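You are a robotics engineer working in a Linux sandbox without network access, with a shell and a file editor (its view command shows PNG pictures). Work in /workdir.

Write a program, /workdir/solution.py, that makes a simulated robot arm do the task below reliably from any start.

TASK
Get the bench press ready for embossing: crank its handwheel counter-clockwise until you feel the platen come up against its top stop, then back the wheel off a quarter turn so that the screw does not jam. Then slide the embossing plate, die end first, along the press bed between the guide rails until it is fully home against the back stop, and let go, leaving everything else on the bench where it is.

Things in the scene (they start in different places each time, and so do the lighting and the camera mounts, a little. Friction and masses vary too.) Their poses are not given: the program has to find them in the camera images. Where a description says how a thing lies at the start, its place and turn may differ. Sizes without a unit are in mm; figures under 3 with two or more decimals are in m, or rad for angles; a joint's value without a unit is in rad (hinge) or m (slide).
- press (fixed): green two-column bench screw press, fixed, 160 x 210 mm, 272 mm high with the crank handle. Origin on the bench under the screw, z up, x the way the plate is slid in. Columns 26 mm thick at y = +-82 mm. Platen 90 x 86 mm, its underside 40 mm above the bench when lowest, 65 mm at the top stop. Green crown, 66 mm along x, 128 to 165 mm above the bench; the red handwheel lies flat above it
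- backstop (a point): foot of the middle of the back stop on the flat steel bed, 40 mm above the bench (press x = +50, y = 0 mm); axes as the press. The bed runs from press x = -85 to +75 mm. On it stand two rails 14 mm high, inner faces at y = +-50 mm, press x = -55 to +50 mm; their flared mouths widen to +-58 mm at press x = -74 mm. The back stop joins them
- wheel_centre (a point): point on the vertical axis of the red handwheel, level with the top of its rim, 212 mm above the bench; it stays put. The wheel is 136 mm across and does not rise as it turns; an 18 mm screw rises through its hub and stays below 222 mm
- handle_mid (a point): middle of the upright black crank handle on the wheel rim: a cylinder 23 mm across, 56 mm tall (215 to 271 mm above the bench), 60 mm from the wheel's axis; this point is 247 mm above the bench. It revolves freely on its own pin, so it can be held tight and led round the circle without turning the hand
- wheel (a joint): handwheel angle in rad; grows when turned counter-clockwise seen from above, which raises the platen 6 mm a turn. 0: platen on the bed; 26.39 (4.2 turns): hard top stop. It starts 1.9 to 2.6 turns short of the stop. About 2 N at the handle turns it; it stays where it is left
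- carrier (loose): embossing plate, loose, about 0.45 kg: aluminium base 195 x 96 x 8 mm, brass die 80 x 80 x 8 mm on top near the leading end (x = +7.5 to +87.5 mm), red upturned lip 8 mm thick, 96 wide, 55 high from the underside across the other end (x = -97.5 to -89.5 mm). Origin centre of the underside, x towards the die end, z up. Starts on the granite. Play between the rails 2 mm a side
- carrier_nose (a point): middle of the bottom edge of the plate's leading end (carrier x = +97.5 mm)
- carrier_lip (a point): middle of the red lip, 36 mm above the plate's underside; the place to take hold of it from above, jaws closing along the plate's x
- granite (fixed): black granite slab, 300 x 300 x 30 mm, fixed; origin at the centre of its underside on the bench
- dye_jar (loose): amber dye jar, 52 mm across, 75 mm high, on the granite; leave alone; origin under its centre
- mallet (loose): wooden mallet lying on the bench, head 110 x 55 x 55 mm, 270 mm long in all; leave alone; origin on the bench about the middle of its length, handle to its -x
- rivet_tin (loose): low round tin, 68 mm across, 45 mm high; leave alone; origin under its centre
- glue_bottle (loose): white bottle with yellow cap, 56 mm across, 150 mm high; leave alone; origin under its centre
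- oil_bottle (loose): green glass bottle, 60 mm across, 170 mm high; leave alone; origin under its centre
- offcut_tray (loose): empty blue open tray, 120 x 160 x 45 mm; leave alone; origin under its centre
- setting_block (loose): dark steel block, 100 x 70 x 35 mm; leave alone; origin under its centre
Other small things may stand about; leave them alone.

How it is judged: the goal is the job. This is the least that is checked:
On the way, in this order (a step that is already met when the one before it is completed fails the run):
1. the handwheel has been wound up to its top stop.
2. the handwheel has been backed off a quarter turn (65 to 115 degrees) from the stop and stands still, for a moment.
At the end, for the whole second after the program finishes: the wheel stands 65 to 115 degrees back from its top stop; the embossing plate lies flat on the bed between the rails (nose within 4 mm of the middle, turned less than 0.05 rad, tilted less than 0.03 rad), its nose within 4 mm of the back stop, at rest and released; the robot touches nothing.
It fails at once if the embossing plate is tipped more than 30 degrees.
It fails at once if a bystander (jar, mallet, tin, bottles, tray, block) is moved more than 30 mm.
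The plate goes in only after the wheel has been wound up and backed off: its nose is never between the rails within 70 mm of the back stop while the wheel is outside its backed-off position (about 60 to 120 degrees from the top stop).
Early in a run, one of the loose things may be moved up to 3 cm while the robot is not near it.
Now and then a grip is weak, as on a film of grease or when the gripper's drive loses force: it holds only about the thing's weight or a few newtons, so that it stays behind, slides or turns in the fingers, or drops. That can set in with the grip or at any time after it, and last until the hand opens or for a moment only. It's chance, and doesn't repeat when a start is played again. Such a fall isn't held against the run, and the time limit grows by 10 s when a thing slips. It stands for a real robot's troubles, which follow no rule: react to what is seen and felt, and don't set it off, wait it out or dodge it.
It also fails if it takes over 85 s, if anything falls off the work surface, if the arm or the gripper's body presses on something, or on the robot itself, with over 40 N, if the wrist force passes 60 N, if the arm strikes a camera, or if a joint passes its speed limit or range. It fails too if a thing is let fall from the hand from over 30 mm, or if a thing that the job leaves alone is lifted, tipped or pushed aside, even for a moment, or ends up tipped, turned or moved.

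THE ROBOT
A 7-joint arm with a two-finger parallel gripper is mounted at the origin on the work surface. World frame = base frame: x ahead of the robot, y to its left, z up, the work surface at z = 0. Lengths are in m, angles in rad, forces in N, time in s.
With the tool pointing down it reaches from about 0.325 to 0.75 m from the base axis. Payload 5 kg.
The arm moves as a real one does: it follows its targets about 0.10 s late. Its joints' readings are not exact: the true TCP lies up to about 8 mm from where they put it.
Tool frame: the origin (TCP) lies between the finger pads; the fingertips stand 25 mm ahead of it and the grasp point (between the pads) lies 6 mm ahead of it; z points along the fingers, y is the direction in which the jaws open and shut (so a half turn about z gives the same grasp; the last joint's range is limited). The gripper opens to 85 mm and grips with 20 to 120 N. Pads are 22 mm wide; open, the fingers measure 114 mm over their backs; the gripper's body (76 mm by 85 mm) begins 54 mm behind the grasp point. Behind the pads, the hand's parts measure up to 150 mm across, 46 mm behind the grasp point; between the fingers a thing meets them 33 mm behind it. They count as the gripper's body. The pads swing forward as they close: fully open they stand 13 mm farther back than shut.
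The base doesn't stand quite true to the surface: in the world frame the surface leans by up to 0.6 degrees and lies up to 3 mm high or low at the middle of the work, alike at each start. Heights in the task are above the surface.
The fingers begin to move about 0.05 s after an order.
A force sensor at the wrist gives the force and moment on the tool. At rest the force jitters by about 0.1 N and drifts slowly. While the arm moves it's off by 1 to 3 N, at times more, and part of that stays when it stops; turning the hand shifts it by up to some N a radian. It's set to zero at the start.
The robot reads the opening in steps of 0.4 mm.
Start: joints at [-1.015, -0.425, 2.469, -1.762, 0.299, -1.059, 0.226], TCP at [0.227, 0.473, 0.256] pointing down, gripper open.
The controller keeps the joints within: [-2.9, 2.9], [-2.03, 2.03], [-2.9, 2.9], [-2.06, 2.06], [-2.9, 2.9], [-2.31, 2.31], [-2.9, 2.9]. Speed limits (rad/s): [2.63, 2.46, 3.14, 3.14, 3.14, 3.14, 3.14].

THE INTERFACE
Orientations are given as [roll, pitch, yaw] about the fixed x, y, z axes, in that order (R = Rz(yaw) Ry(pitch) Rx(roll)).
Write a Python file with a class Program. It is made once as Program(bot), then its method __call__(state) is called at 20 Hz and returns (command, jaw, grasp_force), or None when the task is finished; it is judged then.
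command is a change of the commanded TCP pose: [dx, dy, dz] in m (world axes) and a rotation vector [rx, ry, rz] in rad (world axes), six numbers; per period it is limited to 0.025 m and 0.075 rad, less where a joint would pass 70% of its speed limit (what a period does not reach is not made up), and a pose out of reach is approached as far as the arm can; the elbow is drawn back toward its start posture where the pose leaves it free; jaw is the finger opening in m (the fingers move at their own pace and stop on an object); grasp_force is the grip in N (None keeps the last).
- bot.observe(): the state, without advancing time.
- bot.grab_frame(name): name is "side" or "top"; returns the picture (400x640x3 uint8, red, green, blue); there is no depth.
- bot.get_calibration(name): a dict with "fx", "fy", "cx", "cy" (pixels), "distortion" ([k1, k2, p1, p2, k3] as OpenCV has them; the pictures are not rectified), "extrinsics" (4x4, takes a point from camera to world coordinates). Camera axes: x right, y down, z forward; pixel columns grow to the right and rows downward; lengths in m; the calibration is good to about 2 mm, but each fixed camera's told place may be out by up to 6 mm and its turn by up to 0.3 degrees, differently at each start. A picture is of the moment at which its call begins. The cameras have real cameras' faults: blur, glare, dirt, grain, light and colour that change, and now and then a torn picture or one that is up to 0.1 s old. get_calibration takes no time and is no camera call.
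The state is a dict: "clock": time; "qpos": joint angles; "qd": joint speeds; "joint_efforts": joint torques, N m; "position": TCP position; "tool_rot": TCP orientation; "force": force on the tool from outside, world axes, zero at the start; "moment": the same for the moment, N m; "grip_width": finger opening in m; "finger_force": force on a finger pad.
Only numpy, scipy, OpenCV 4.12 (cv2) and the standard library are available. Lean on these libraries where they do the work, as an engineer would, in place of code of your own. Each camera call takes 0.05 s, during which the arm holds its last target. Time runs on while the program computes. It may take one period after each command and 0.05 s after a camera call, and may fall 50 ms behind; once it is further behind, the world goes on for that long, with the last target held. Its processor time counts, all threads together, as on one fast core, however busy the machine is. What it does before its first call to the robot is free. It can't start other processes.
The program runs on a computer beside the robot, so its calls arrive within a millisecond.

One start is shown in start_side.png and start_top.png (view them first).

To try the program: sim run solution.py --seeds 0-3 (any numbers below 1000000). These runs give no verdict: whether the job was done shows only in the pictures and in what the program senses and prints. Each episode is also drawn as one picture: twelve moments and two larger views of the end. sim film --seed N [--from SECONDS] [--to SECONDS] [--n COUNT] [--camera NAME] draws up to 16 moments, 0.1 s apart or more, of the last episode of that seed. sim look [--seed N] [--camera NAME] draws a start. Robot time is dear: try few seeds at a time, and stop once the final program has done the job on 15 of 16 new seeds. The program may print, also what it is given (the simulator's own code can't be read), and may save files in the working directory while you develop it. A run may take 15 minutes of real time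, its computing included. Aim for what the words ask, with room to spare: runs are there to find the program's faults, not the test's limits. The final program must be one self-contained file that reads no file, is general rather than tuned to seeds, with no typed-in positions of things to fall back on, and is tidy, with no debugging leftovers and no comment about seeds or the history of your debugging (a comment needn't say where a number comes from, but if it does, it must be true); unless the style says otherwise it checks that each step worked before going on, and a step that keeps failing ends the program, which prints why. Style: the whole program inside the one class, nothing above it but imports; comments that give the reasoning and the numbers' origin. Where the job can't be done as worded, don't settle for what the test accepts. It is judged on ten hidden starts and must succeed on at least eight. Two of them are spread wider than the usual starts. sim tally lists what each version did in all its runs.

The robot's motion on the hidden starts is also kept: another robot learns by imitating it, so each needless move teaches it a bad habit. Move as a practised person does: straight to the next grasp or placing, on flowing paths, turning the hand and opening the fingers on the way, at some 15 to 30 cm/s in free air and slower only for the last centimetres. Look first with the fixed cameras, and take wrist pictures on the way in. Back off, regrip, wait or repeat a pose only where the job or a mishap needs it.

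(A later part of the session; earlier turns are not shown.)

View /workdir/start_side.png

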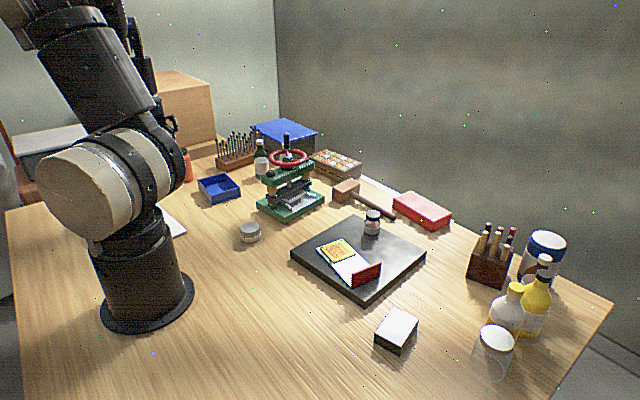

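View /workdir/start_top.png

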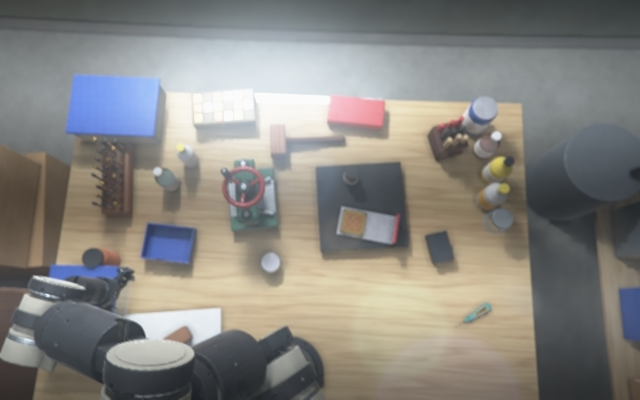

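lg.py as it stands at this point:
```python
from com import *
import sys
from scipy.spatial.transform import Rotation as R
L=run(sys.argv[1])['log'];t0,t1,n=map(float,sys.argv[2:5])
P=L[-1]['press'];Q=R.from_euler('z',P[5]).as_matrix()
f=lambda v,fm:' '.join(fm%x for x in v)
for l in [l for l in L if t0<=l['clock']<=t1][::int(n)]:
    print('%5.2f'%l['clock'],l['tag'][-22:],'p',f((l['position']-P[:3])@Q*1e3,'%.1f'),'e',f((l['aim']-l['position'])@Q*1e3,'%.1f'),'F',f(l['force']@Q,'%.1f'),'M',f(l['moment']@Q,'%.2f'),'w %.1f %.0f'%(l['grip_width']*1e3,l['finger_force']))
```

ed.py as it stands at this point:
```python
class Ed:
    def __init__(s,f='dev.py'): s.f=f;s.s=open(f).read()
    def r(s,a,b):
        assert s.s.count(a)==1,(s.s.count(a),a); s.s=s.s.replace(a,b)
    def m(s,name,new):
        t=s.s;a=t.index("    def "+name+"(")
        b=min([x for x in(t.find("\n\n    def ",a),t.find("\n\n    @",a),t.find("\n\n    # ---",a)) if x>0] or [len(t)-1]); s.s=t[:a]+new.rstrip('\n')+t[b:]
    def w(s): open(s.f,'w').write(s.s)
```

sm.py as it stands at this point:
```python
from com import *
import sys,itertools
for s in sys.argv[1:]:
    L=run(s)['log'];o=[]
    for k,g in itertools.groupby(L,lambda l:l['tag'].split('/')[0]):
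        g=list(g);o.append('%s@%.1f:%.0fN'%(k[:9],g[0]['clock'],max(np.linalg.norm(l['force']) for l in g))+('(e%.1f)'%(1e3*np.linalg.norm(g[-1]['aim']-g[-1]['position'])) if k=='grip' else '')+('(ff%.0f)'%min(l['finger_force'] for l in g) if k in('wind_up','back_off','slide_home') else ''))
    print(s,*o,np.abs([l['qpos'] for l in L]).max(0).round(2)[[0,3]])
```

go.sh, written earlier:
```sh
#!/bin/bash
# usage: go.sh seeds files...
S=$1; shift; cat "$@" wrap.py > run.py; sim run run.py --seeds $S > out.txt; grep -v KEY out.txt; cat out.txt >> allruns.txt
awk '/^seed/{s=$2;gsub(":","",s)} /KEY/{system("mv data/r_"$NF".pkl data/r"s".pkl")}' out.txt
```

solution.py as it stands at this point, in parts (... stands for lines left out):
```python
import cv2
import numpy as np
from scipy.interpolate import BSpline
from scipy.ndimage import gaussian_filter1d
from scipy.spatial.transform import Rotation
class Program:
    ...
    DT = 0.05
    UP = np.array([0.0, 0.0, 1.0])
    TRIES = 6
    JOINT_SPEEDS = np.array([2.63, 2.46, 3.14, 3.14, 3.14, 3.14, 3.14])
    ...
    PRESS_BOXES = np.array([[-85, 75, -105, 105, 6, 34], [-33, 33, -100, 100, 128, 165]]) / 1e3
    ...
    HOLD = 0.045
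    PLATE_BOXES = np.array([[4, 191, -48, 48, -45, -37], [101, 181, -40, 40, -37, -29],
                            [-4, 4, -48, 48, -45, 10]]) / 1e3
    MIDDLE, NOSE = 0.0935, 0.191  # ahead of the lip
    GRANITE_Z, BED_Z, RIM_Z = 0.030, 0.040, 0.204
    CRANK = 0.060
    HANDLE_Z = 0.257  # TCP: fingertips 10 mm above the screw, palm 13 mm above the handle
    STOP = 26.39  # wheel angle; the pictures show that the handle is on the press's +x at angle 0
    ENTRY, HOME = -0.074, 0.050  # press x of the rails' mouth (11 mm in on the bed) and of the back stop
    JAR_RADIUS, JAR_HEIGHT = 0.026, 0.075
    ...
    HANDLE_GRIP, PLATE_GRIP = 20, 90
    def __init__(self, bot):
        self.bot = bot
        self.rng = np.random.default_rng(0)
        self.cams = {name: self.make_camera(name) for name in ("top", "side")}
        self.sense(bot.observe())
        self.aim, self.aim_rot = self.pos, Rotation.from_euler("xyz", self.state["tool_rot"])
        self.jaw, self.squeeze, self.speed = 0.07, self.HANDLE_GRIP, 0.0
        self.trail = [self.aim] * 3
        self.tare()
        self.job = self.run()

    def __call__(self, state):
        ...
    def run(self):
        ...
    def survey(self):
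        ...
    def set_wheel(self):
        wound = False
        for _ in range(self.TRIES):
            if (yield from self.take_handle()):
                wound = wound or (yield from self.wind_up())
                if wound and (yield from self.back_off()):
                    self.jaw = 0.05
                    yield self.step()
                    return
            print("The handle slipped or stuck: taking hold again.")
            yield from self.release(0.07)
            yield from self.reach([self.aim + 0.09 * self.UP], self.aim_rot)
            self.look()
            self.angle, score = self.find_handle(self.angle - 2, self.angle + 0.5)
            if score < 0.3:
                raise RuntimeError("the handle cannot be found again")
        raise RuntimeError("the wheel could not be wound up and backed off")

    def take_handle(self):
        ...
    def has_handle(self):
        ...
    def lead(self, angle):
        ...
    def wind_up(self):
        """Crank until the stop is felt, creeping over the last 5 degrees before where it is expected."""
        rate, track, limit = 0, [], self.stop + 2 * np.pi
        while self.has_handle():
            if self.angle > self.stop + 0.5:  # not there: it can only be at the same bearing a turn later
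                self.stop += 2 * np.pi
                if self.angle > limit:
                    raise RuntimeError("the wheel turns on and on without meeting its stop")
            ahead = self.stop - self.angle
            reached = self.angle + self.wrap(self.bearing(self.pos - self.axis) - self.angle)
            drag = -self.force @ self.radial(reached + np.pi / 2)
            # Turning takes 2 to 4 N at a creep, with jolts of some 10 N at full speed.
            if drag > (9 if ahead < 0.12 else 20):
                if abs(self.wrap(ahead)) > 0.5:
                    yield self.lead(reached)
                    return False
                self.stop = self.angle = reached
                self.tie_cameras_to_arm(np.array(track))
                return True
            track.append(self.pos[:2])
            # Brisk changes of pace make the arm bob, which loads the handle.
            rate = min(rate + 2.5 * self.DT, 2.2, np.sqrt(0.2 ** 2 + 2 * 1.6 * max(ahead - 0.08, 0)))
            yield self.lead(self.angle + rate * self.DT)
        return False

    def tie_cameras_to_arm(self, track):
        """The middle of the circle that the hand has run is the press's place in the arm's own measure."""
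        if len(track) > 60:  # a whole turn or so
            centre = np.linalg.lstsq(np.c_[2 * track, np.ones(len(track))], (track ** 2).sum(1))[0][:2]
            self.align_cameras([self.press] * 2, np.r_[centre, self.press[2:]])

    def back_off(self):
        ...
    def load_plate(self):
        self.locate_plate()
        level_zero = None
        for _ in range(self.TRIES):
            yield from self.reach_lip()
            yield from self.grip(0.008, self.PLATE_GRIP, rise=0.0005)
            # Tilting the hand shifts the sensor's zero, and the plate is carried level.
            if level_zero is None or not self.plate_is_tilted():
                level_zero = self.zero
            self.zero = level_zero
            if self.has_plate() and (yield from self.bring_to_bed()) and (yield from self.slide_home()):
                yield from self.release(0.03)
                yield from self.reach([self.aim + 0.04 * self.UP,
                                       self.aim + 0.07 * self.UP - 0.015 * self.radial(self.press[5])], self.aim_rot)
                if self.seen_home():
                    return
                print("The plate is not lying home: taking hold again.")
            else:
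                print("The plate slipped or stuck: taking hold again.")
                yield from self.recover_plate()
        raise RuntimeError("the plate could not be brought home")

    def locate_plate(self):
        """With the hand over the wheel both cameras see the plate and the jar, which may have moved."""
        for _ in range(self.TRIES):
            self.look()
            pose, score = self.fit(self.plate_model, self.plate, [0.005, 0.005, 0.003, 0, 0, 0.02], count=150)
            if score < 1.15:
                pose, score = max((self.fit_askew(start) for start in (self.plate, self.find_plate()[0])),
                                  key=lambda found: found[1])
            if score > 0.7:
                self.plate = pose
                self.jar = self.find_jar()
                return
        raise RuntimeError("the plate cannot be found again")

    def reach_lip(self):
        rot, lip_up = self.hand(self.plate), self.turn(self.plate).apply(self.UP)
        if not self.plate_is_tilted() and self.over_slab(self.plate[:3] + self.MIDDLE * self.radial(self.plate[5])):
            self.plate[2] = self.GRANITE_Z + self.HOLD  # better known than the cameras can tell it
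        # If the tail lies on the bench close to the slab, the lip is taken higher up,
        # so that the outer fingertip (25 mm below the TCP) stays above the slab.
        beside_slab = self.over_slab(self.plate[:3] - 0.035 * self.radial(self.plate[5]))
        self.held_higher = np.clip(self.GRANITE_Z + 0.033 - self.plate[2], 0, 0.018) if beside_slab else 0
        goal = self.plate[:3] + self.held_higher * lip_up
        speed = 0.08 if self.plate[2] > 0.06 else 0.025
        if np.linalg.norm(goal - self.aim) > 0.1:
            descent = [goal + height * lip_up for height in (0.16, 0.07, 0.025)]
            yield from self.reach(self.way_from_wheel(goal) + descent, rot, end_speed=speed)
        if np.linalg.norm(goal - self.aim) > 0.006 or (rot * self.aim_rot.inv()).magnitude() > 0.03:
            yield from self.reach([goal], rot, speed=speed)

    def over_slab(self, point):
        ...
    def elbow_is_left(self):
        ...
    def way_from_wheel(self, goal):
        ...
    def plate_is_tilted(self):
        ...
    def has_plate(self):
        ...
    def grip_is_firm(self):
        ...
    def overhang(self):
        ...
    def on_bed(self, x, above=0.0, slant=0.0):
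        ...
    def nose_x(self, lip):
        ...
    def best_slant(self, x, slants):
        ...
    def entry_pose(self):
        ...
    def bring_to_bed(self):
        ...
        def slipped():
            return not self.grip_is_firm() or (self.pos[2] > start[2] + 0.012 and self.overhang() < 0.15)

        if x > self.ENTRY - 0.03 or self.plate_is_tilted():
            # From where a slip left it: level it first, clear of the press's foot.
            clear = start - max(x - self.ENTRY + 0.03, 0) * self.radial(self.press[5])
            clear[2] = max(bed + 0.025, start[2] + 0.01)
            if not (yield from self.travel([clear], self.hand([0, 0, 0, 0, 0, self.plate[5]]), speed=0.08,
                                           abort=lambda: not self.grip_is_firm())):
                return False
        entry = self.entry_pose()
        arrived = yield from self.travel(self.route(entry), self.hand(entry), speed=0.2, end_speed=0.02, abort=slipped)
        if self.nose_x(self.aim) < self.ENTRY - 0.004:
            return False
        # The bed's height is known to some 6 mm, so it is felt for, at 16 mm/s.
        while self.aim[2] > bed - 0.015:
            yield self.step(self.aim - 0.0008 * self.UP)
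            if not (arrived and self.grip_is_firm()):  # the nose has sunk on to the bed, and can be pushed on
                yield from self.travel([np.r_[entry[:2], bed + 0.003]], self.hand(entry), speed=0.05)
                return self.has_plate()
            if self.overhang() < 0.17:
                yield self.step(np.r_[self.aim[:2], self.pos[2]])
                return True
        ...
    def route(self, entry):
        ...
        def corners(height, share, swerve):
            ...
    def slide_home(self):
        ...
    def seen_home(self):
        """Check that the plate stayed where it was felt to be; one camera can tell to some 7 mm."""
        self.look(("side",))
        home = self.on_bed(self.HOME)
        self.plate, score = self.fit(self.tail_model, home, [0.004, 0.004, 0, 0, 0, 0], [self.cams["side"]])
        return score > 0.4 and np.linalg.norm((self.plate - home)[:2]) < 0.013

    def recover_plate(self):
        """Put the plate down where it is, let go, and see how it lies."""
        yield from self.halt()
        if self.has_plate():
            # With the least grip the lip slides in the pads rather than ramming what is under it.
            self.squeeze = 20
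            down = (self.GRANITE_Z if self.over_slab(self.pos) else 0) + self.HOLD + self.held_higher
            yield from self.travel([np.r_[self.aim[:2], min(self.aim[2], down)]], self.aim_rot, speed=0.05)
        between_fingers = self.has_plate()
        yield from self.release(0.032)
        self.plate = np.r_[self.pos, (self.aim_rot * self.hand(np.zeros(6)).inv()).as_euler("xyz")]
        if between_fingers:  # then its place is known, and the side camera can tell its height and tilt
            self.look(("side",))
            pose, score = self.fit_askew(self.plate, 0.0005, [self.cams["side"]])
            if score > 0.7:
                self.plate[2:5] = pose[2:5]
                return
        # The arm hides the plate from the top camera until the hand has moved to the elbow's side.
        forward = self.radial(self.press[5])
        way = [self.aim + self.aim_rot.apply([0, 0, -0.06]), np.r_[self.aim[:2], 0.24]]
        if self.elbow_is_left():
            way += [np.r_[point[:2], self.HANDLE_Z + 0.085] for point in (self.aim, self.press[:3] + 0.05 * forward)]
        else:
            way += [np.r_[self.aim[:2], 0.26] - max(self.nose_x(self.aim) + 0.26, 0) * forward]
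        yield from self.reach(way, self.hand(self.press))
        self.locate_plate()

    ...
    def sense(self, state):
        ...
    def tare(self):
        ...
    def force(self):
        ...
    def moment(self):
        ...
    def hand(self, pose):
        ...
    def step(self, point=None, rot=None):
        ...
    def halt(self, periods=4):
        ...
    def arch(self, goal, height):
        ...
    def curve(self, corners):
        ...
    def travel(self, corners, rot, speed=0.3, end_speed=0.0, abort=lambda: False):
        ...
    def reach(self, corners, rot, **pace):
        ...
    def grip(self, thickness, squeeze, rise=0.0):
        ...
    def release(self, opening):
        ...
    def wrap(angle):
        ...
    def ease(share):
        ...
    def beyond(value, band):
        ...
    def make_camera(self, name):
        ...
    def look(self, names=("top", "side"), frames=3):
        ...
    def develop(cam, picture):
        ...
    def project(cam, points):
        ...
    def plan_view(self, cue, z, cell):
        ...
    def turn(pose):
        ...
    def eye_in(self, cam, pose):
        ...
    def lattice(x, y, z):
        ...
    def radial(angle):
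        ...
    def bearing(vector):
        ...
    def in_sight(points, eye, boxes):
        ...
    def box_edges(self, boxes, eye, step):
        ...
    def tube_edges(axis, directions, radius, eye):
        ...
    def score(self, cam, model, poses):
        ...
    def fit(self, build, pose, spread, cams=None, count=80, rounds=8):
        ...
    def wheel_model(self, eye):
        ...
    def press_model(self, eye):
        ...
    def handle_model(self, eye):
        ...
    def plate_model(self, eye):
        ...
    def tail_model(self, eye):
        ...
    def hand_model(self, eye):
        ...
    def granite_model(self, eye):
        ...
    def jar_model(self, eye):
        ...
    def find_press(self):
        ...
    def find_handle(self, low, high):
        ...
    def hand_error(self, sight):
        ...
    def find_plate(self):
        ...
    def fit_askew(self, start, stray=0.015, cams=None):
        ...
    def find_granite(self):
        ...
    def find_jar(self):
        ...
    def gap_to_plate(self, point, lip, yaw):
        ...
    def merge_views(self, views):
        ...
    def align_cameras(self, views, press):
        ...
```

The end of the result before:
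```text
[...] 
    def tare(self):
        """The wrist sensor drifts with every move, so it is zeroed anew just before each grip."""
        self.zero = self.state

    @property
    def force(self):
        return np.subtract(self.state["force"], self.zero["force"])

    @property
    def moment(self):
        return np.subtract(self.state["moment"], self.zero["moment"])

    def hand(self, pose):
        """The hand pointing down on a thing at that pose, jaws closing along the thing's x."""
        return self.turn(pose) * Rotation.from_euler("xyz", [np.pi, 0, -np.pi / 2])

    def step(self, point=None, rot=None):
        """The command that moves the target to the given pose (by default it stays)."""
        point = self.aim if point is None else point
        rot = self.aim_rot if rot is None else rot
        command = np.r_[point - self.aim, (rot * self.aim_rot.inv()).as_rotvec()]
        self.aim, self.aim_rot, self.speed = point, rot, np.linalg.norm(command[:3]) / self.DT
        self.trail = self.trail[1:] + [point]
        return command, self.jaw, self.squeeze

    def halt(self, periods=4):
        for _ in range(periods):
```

```bash
cd /workdir; python3 lg.py 14 18.9 21 5; python3 lg.py 14 21 22 1; python3 lg.py 1 33.6 34.9 3
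```

```text
18.91 bring_to_bed/travel p -401.9 231.0 152.7 e 2.3 -3.7 16.1 F -0.3 -0.6 -4.6 M 0.05 0.32 -0.00 w 6.7 88
19.16 recover_plate/halt p -395.7 219.2 177.8 e -0.7 2.2 -2.7 F 0.2 -0.2 -2.4 M -0.06 0.27 -0.01 w 7.9 22
19.41 recover_plate/travel p -396.7 222.3 172.6 e 0.3 -1.0 -5.5 F -0.1 0.4 -3.4 M 0.08 0.35 0.01 w 7.9 22
19.66 recover_plate/travel p -396.5 221.8 161.8 e 0.1 -0.4 -7.0 F 0.3 0.2 -3.8 M 0.03 0.34 -0.00 w 7.9 22
19.91 recover_plate/travel p -396.3 221.6 149.5 e -0.1 -0.2 -6.9 F 0.4 -0.7 -3.1 M 0.02 0.32 -0.00 w 7.9 22
20.16 recover_plate/travel p -396.2 221.3 137.6 e -0.2 0.1 -7.2 F 0.1 -0.2 -3.6 M 0.02 0.34 -0.00 w 7.9 22
20.41 recover_plate/travel p -396.2 221.3 125.3 e -0.2 0.1 -7.1 F 0.3 -0.0 -3.9 M 0.01 0.34 -0.00 w 7.9 22
20.66 recover_plate/travel p -396.2 221.3 113.1 e -0.2 0.1 -7.1 F 0.2 -0.8 -3.8 M 0.02 0.33 -0.01 w 7.9 22
20.91 recover_plate/travel p -396.2 221.3 100.9 e -0.2 0.1 -7.1 F -0.0 -0.4 -4.5 M 0.03 0.33 0.01 w 7.9 22
21.01 recover_plate/travel p -396.2 221.3 96.0 e -0.2 0.1 -7.1 F 0.6 0.1 -4.6 M 0.02 0.33 0.00 w 7.9 22
21.06 recover_plate/travel p -396.2 221.3 93.5 e -0.2 0.1 -7.1 F 0.3 -0.3 -3.7 M 0.03 0.34 -0.01 w 7.9 22
21.11 recover_plate/travel p -396.2 221.3 91.1 e -0.2 0.1 -7.1 F 0.6 -0.5 -4.3 M 0.02 0.33 0.00 w 7.9 22
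21.16 recover_plate/travel p -396.2 221.3 88.6 e -0.2 0.1 -7.1 F 0.2 0.5 -4.5 M 0.03 0.33 -0.01 w 7.9 22
21.21 recover_plate/travel p -396.2 221.3 86.2 e -0.2 0.0 -7.1 F 0.8 0.2 -4.2 M 0.01 0.33 -0.00 w 7.9 22
21.26 recover_plate/travel p -396.2 221.4 83.7 e -0.2 -0.0 -6.7 F 0.3 0.5 -4.2 M 0.03 0.34 -0.01 w 7.9 22
21.31 recover_plate/travel p -396.2 221.5 81.3 e -0.3 -0.2 -5.4 F 0.4 -0.3 -3.8 M 0.03 0.33 -0.01 w 7.9 22
21.36 recover_plate/travel p -396.1 221.7 78.9 e -0.3 -0.4 -3.6 F -0.0 0.2 -2.8 M 0.00 0.20 -0.02 w 7.9 22
21.41 recover_plate/travel p -396.2 222.1 76.9 e 0.0 0.0 0.0 F 7.0 -0.7 61.2 M -0.35 -1.77 -0.07 w 7.9 32
21.46 recover_plate/release p -396.2 222.1 75.8 e 0.0 -0.0 1.0 F 14.8 -1.0 65.1 M -0.12 -3.12 -0.10 w 7.9 32
33.64 bring_to_bed/travel p -281.8 0.1 112.9 e 6.4 -0.1 -1.6 F 0.9 0.5 -3.5 M -0.01 0.31 -0.01 w 7.1 88
33.79 recover_plate/halt p -273.7 -1.3 113.0 e 0.9 1.3 -5.0 F 0.1 0.5 -4.1 M -0.04 0.35 -0.03 w 7.1 88
33.94 recover_plate/travel p -271.3 -0.2 108.2 e -1.4 0.2 -1.0 F -0.0 1.3 -4.8 M 0.01 0.40 -0.00 w 7.1 88
34.09 recover_plate/travel p -272.2 0.0 106.3 e -0.5 -0.0 -6.1 F -0.1 1.4 -4.2 M 0.01 0.40 0.01 w 7.1 88
34.24 recover_plate/travel p -273.1 -0.5 101.0 e 0.4 0.5 -8.2 F -0.1 1.3 -3.8 M -0.02 0.39 -0.02 w 7.1 88
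34.39 recover_plate/travel p -273.2 0.4 92.3 e 0.5 -0.4 -6.7 F -0.1 1.5 -4.9 M 0.01 0.41 -0.01 w 7.1 88
34.54 recover_plate/travel p -272.3 0.2 84.7 e -0.4 -0.2 -6.4 F -0.3 0.6 -0.2 M 0.19 -0.21 0.02 w 7.1 88
34.69 recover_plate/travel p -272.5 -0.6 78.5 e 0.0 0.0 0.0 F -4.1 1.4 13.8 M 0.86 -2.12 0.22 w 7.1 100
34.84 recover_plate/release p -271.6 0.1 75.5 e -0.9 -0.7 3.0 F -0.2 1.3 -0.1 M -0.00 -0.01 0.01 w 12.7 0
```

```bash
cd /workdir; python3 - <<'E'
from ed import Ed
e=Ed()
a=e.s.index("            # With the least grip");b=e.s.index("        between_fingers =")
e.s=e.s[:a]+'''            # The tail lands stiffly (some 30 N/mm) and may have sunk in the fingers:
            # creep the last part of the way, and let go 6 mm short.
            down = (self.GRANITE_Z if self.over_slab(self.pos) else 0) + self.HOLD + self.held_higher
            for z, speed in ((down + 0.02, 0.06), (down + 0.006, 0.012)):
                below = np.r_[self.aim[:2], z]
                if z < self.aim[2] and not (yield from self.travel([below], self.aim_rot, speed, end_speed=0.012)):
                    break
'''+e.s[b:]
e.r("                self.jar = self.find_jar()\n","")
e.r("        self.locate_plate()\n        level_zero = None","        # Plate or jar may have been moved during the cranking; this look is taken while the fingers open.\n        self.locate_plate()\n        self.jar = self.find_jar()\n        level_zero = None")
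e.r('"""With the hand over the wheel both cameras see the plate and the jar, which may have moved."""','"""Fit the plate in both cameras where it was last; if it fits badly there, search wider."""')
e.r("        return score > 0.4 and np.linalg.norm((self.plate - home)[:2]) < 0.013","        hidden = score < 0.4  # then what was felt must do\n        return hidden or np.linalg.norm((self.plate - home)[:2]) < 0.013")
e.m('tie_cameras_to_arm','''    def tie_cameras_to_arm(self, centre, track):
        """Take the wheel's axis, in the arm's own measure, as the press's place.

        Gripping the handle gave the centre to a few mm, and the circle the hand has run refines it.
        A large difference along the pads would only mean that the handle has slid in them.
        """
        if len(track) > 60:  # a whole turn or so
            fitted = np.linalg.lstsq(np.c_[2 * track, np.ones(len(track))], (track ** 2).sum(1), rcond=None)[0][:2]
            pads = self.aim_rot.apply([1, 0, 0])[:2]
            centre = fitted - self.beyond((fitted - centre) @ pads, 0.004) * pads
        self.align_cameras([self.press] * 2, np.r_[centre, self.press[2:]])
''')
e.r("        rate, track, limit = 0, [], self.stop + 2 * np.pi\n","        rate, track, centre, limit = 0, [], self.axis[:2], self.stop + 2 * np.pi\n")
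e.r('''                self.stop = self.angle = reached
                self.tie_cameras_to_arm(np.array(track))''','''                print(f"Top stop felt ({drag:.0f} N), {np.degrees(reached - self.stop):+.0f} deg from where expected.")
                self.stop = self.angle = reached
                self.tie_cameras_to_arm(centre, np.array(track))''')
e.r("(9 if ahead < 0.12 else 20)","(11 if ahead < 0.12 else 20)")
e.r('''                if near:
                    return True''','''                if near:
                    print(f"Back stop felt ({resistance:.0f} N), {-1e3 * left:+.0f} mm from where expected.")
                    return True''')
e.r("self.release(0.07)",'self.release(self.state["grip_width"] + 0.025)')
e.r('''        self.sense(bot.observe())
''','''        self.press = self.plate = self.granite = self.jar = None  # as found in the pictures
        self.angle = self.stop = None  # bearings of the handle, now and at the top stop
        self.axis = self.radius = self.slope = None  # the circle round which the hand leads it
        self.held_higher = 0.0  # how far above HOLD the lip is gripped
        self.sense(bot.observe())
''')
e.r('''        if np.linalg.norm(goal - self.aim) > 0.006 or''','''        if np.linalg.norm(goal - self.aim) > 0.003 or''')
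e.w()
E
echo "FAULTS=[('wind_up',132,14,.05),('bring_to_bed',14,80,.0076)]" > f.py; sed -i 's/VERIFY=0/VERIFY=1/' wrap.py; ./go.sh 14 dev.py inj.py f.py;  python3 sm.py 14; echo "FAULTS=[('slide_home',24,8,.03)]" > f.py; ./go.sh 1 dev.py inj.py f.py;  python3 sm.py 1; sed -i 's/VERIFY=1/VERIFY=0/' wrap.py; sim tally | tail -3
```

```text
seed 14: ran (41.82 s, 0.17 s of it while the program computed)
  peaks (forces smoothed over 0.04 s; joint_speed as a share of its limit): {'wrist_N': 28.72, 'joint_speed': 0.31}
  printed:
    survey 1.393 1.048 1.259
    hand [-3.4    2.107  0.   ] 0.99
    axis0 [  3.383  -2.135 257.214]
    INJECT wind_up 11.217
    The handle slipped or stuck: taking hold again.
    refound 15.355 0.827
    hand [-3.398  2.111  0.   ] 0.981
    axis0 [  3.371  -2.153 257.665]
    stop -0.678 11.98
    Top stop felt (12 N), -1 deg from where expected.
    plate [ 0.425 -0.278  0.07   0.     0.     1.529] [ 3.978 -3.932 -5.218] 1.375
    INJECT bring_to_bed 22.617
    The plate slipped or stuck: taking hold again.
    askew [ 0.438 -0.267  0.081  0.     0.     1.594] [ 0.439 -0.267  0.067  0.     0.     1.605] 1.053
    touch 5.631 0.18
    home [-138.836   -1.528   90.976] -2.164 0.0
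    Back stop felt (7 N), +2 mm from where expected.
    seen [-1.752  0.347  0.   ] 0.913
    Done: the wheel is backed off and the plate is home.
    CHECK wheel back 89.964 1.752
    CHECK plate [-1.925  0.86   1.294] 0.932
seed 14 drawn, picture: /workdir/pics/film_38_14.png
1 run
14 take_hand@0.0:7N wind_up@4.7:29N(ff20) release@11.3:1N reach@11.5:2N take_hand@12.4:4N wind_up@14.8:26N(ff20) back_off@15.7:30N(ff21) @17.3:11N reach_lip@17.3:6N grip@21.1:3N(e1.1) bring_to_@22.0:5N recover_p@22.7:5N reach_lip@25.8:1N grip@26.2:1N(e1.1) bring_to_@27.0:5N slide_hom@30.5:7N(ff88) release@36.2:10N reach@36.4:2N @37.2:3N [2.87 1.94]
seed 1: ran (39.88 s, 0.53 s of it while the program computed)
  peaks (forces smoothed over 0.04 s; joint_speed as a share of its limit): {'wrist_N': 33.08, 'joint_speed': 0.5}
  printed:
    survey 1.378 0.982 1.379
    hand [ 0.408 -0.289 -0.   ] 1.295
    axis0 [ -2.155  -2.175 256.619]
    stop -1.859 13.656
    Top stop felt (14 N), -2 deg from where expected.
    plate [ 0.505 -0.387  0.066  0.     0.     1.66 ] [ 5.322 -8.109 -8.983] 1.241
    route 0.04 0.032
    touch 5.013 0.0
    INJECT slide_home 25.392
    The plate slipped or stuck: taking hold again.
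    plate [ 0.606 -0.016  0.041 -0.    -0.277  1.758] [ -2.69   -9.639 -49.672] 0.944
    home [-144.727   -0.671   85.451] 3.727 -0.0
    Back stop felt (10 N), -4 mm from where expected.
    seen [-1.203 -2.875  0.   ] 0.959
    Done: the wheel is backed off and the plate is home.
    CHECK wheel back 93.386 1.887
    CHECK plate [-1.536 -3.141  1.252] 0.963
seed 1 drawn, picture: /workdir/pics/film_39_1.png
1 run
1 take_hand@0.0:15N wind_up@4.9:33N(ff21) back_off@13.7:25N(ff21) @15.3:6N reach_lip@15.3:8N grip@20.3:6N(e1.4) bring_to_@21.2:6N slide_hom@24.2:7N(ff88) recover_p@25.5:8N reach_lip@27.8:3N grip@31.2:6N(e1.2) bring_to_@32.2:15N slide_hom@33.4:10N(ff88) release@35.2:12N reach@35.4:3N @36.2:3N [2.14 1.91]
version 17, run.py: 1 runs, on seeds 14; peak wrist force 29 N, highest fall 1 mm, largest shift of a thing to be left alone 0 mm
version 18, run.py: 1 runs, on seeds 1; peak wrist force 33 N, highest fall 1 mm, largest shift of a thing to be left alone 0 mm
The program as it stands hasn't run.
```

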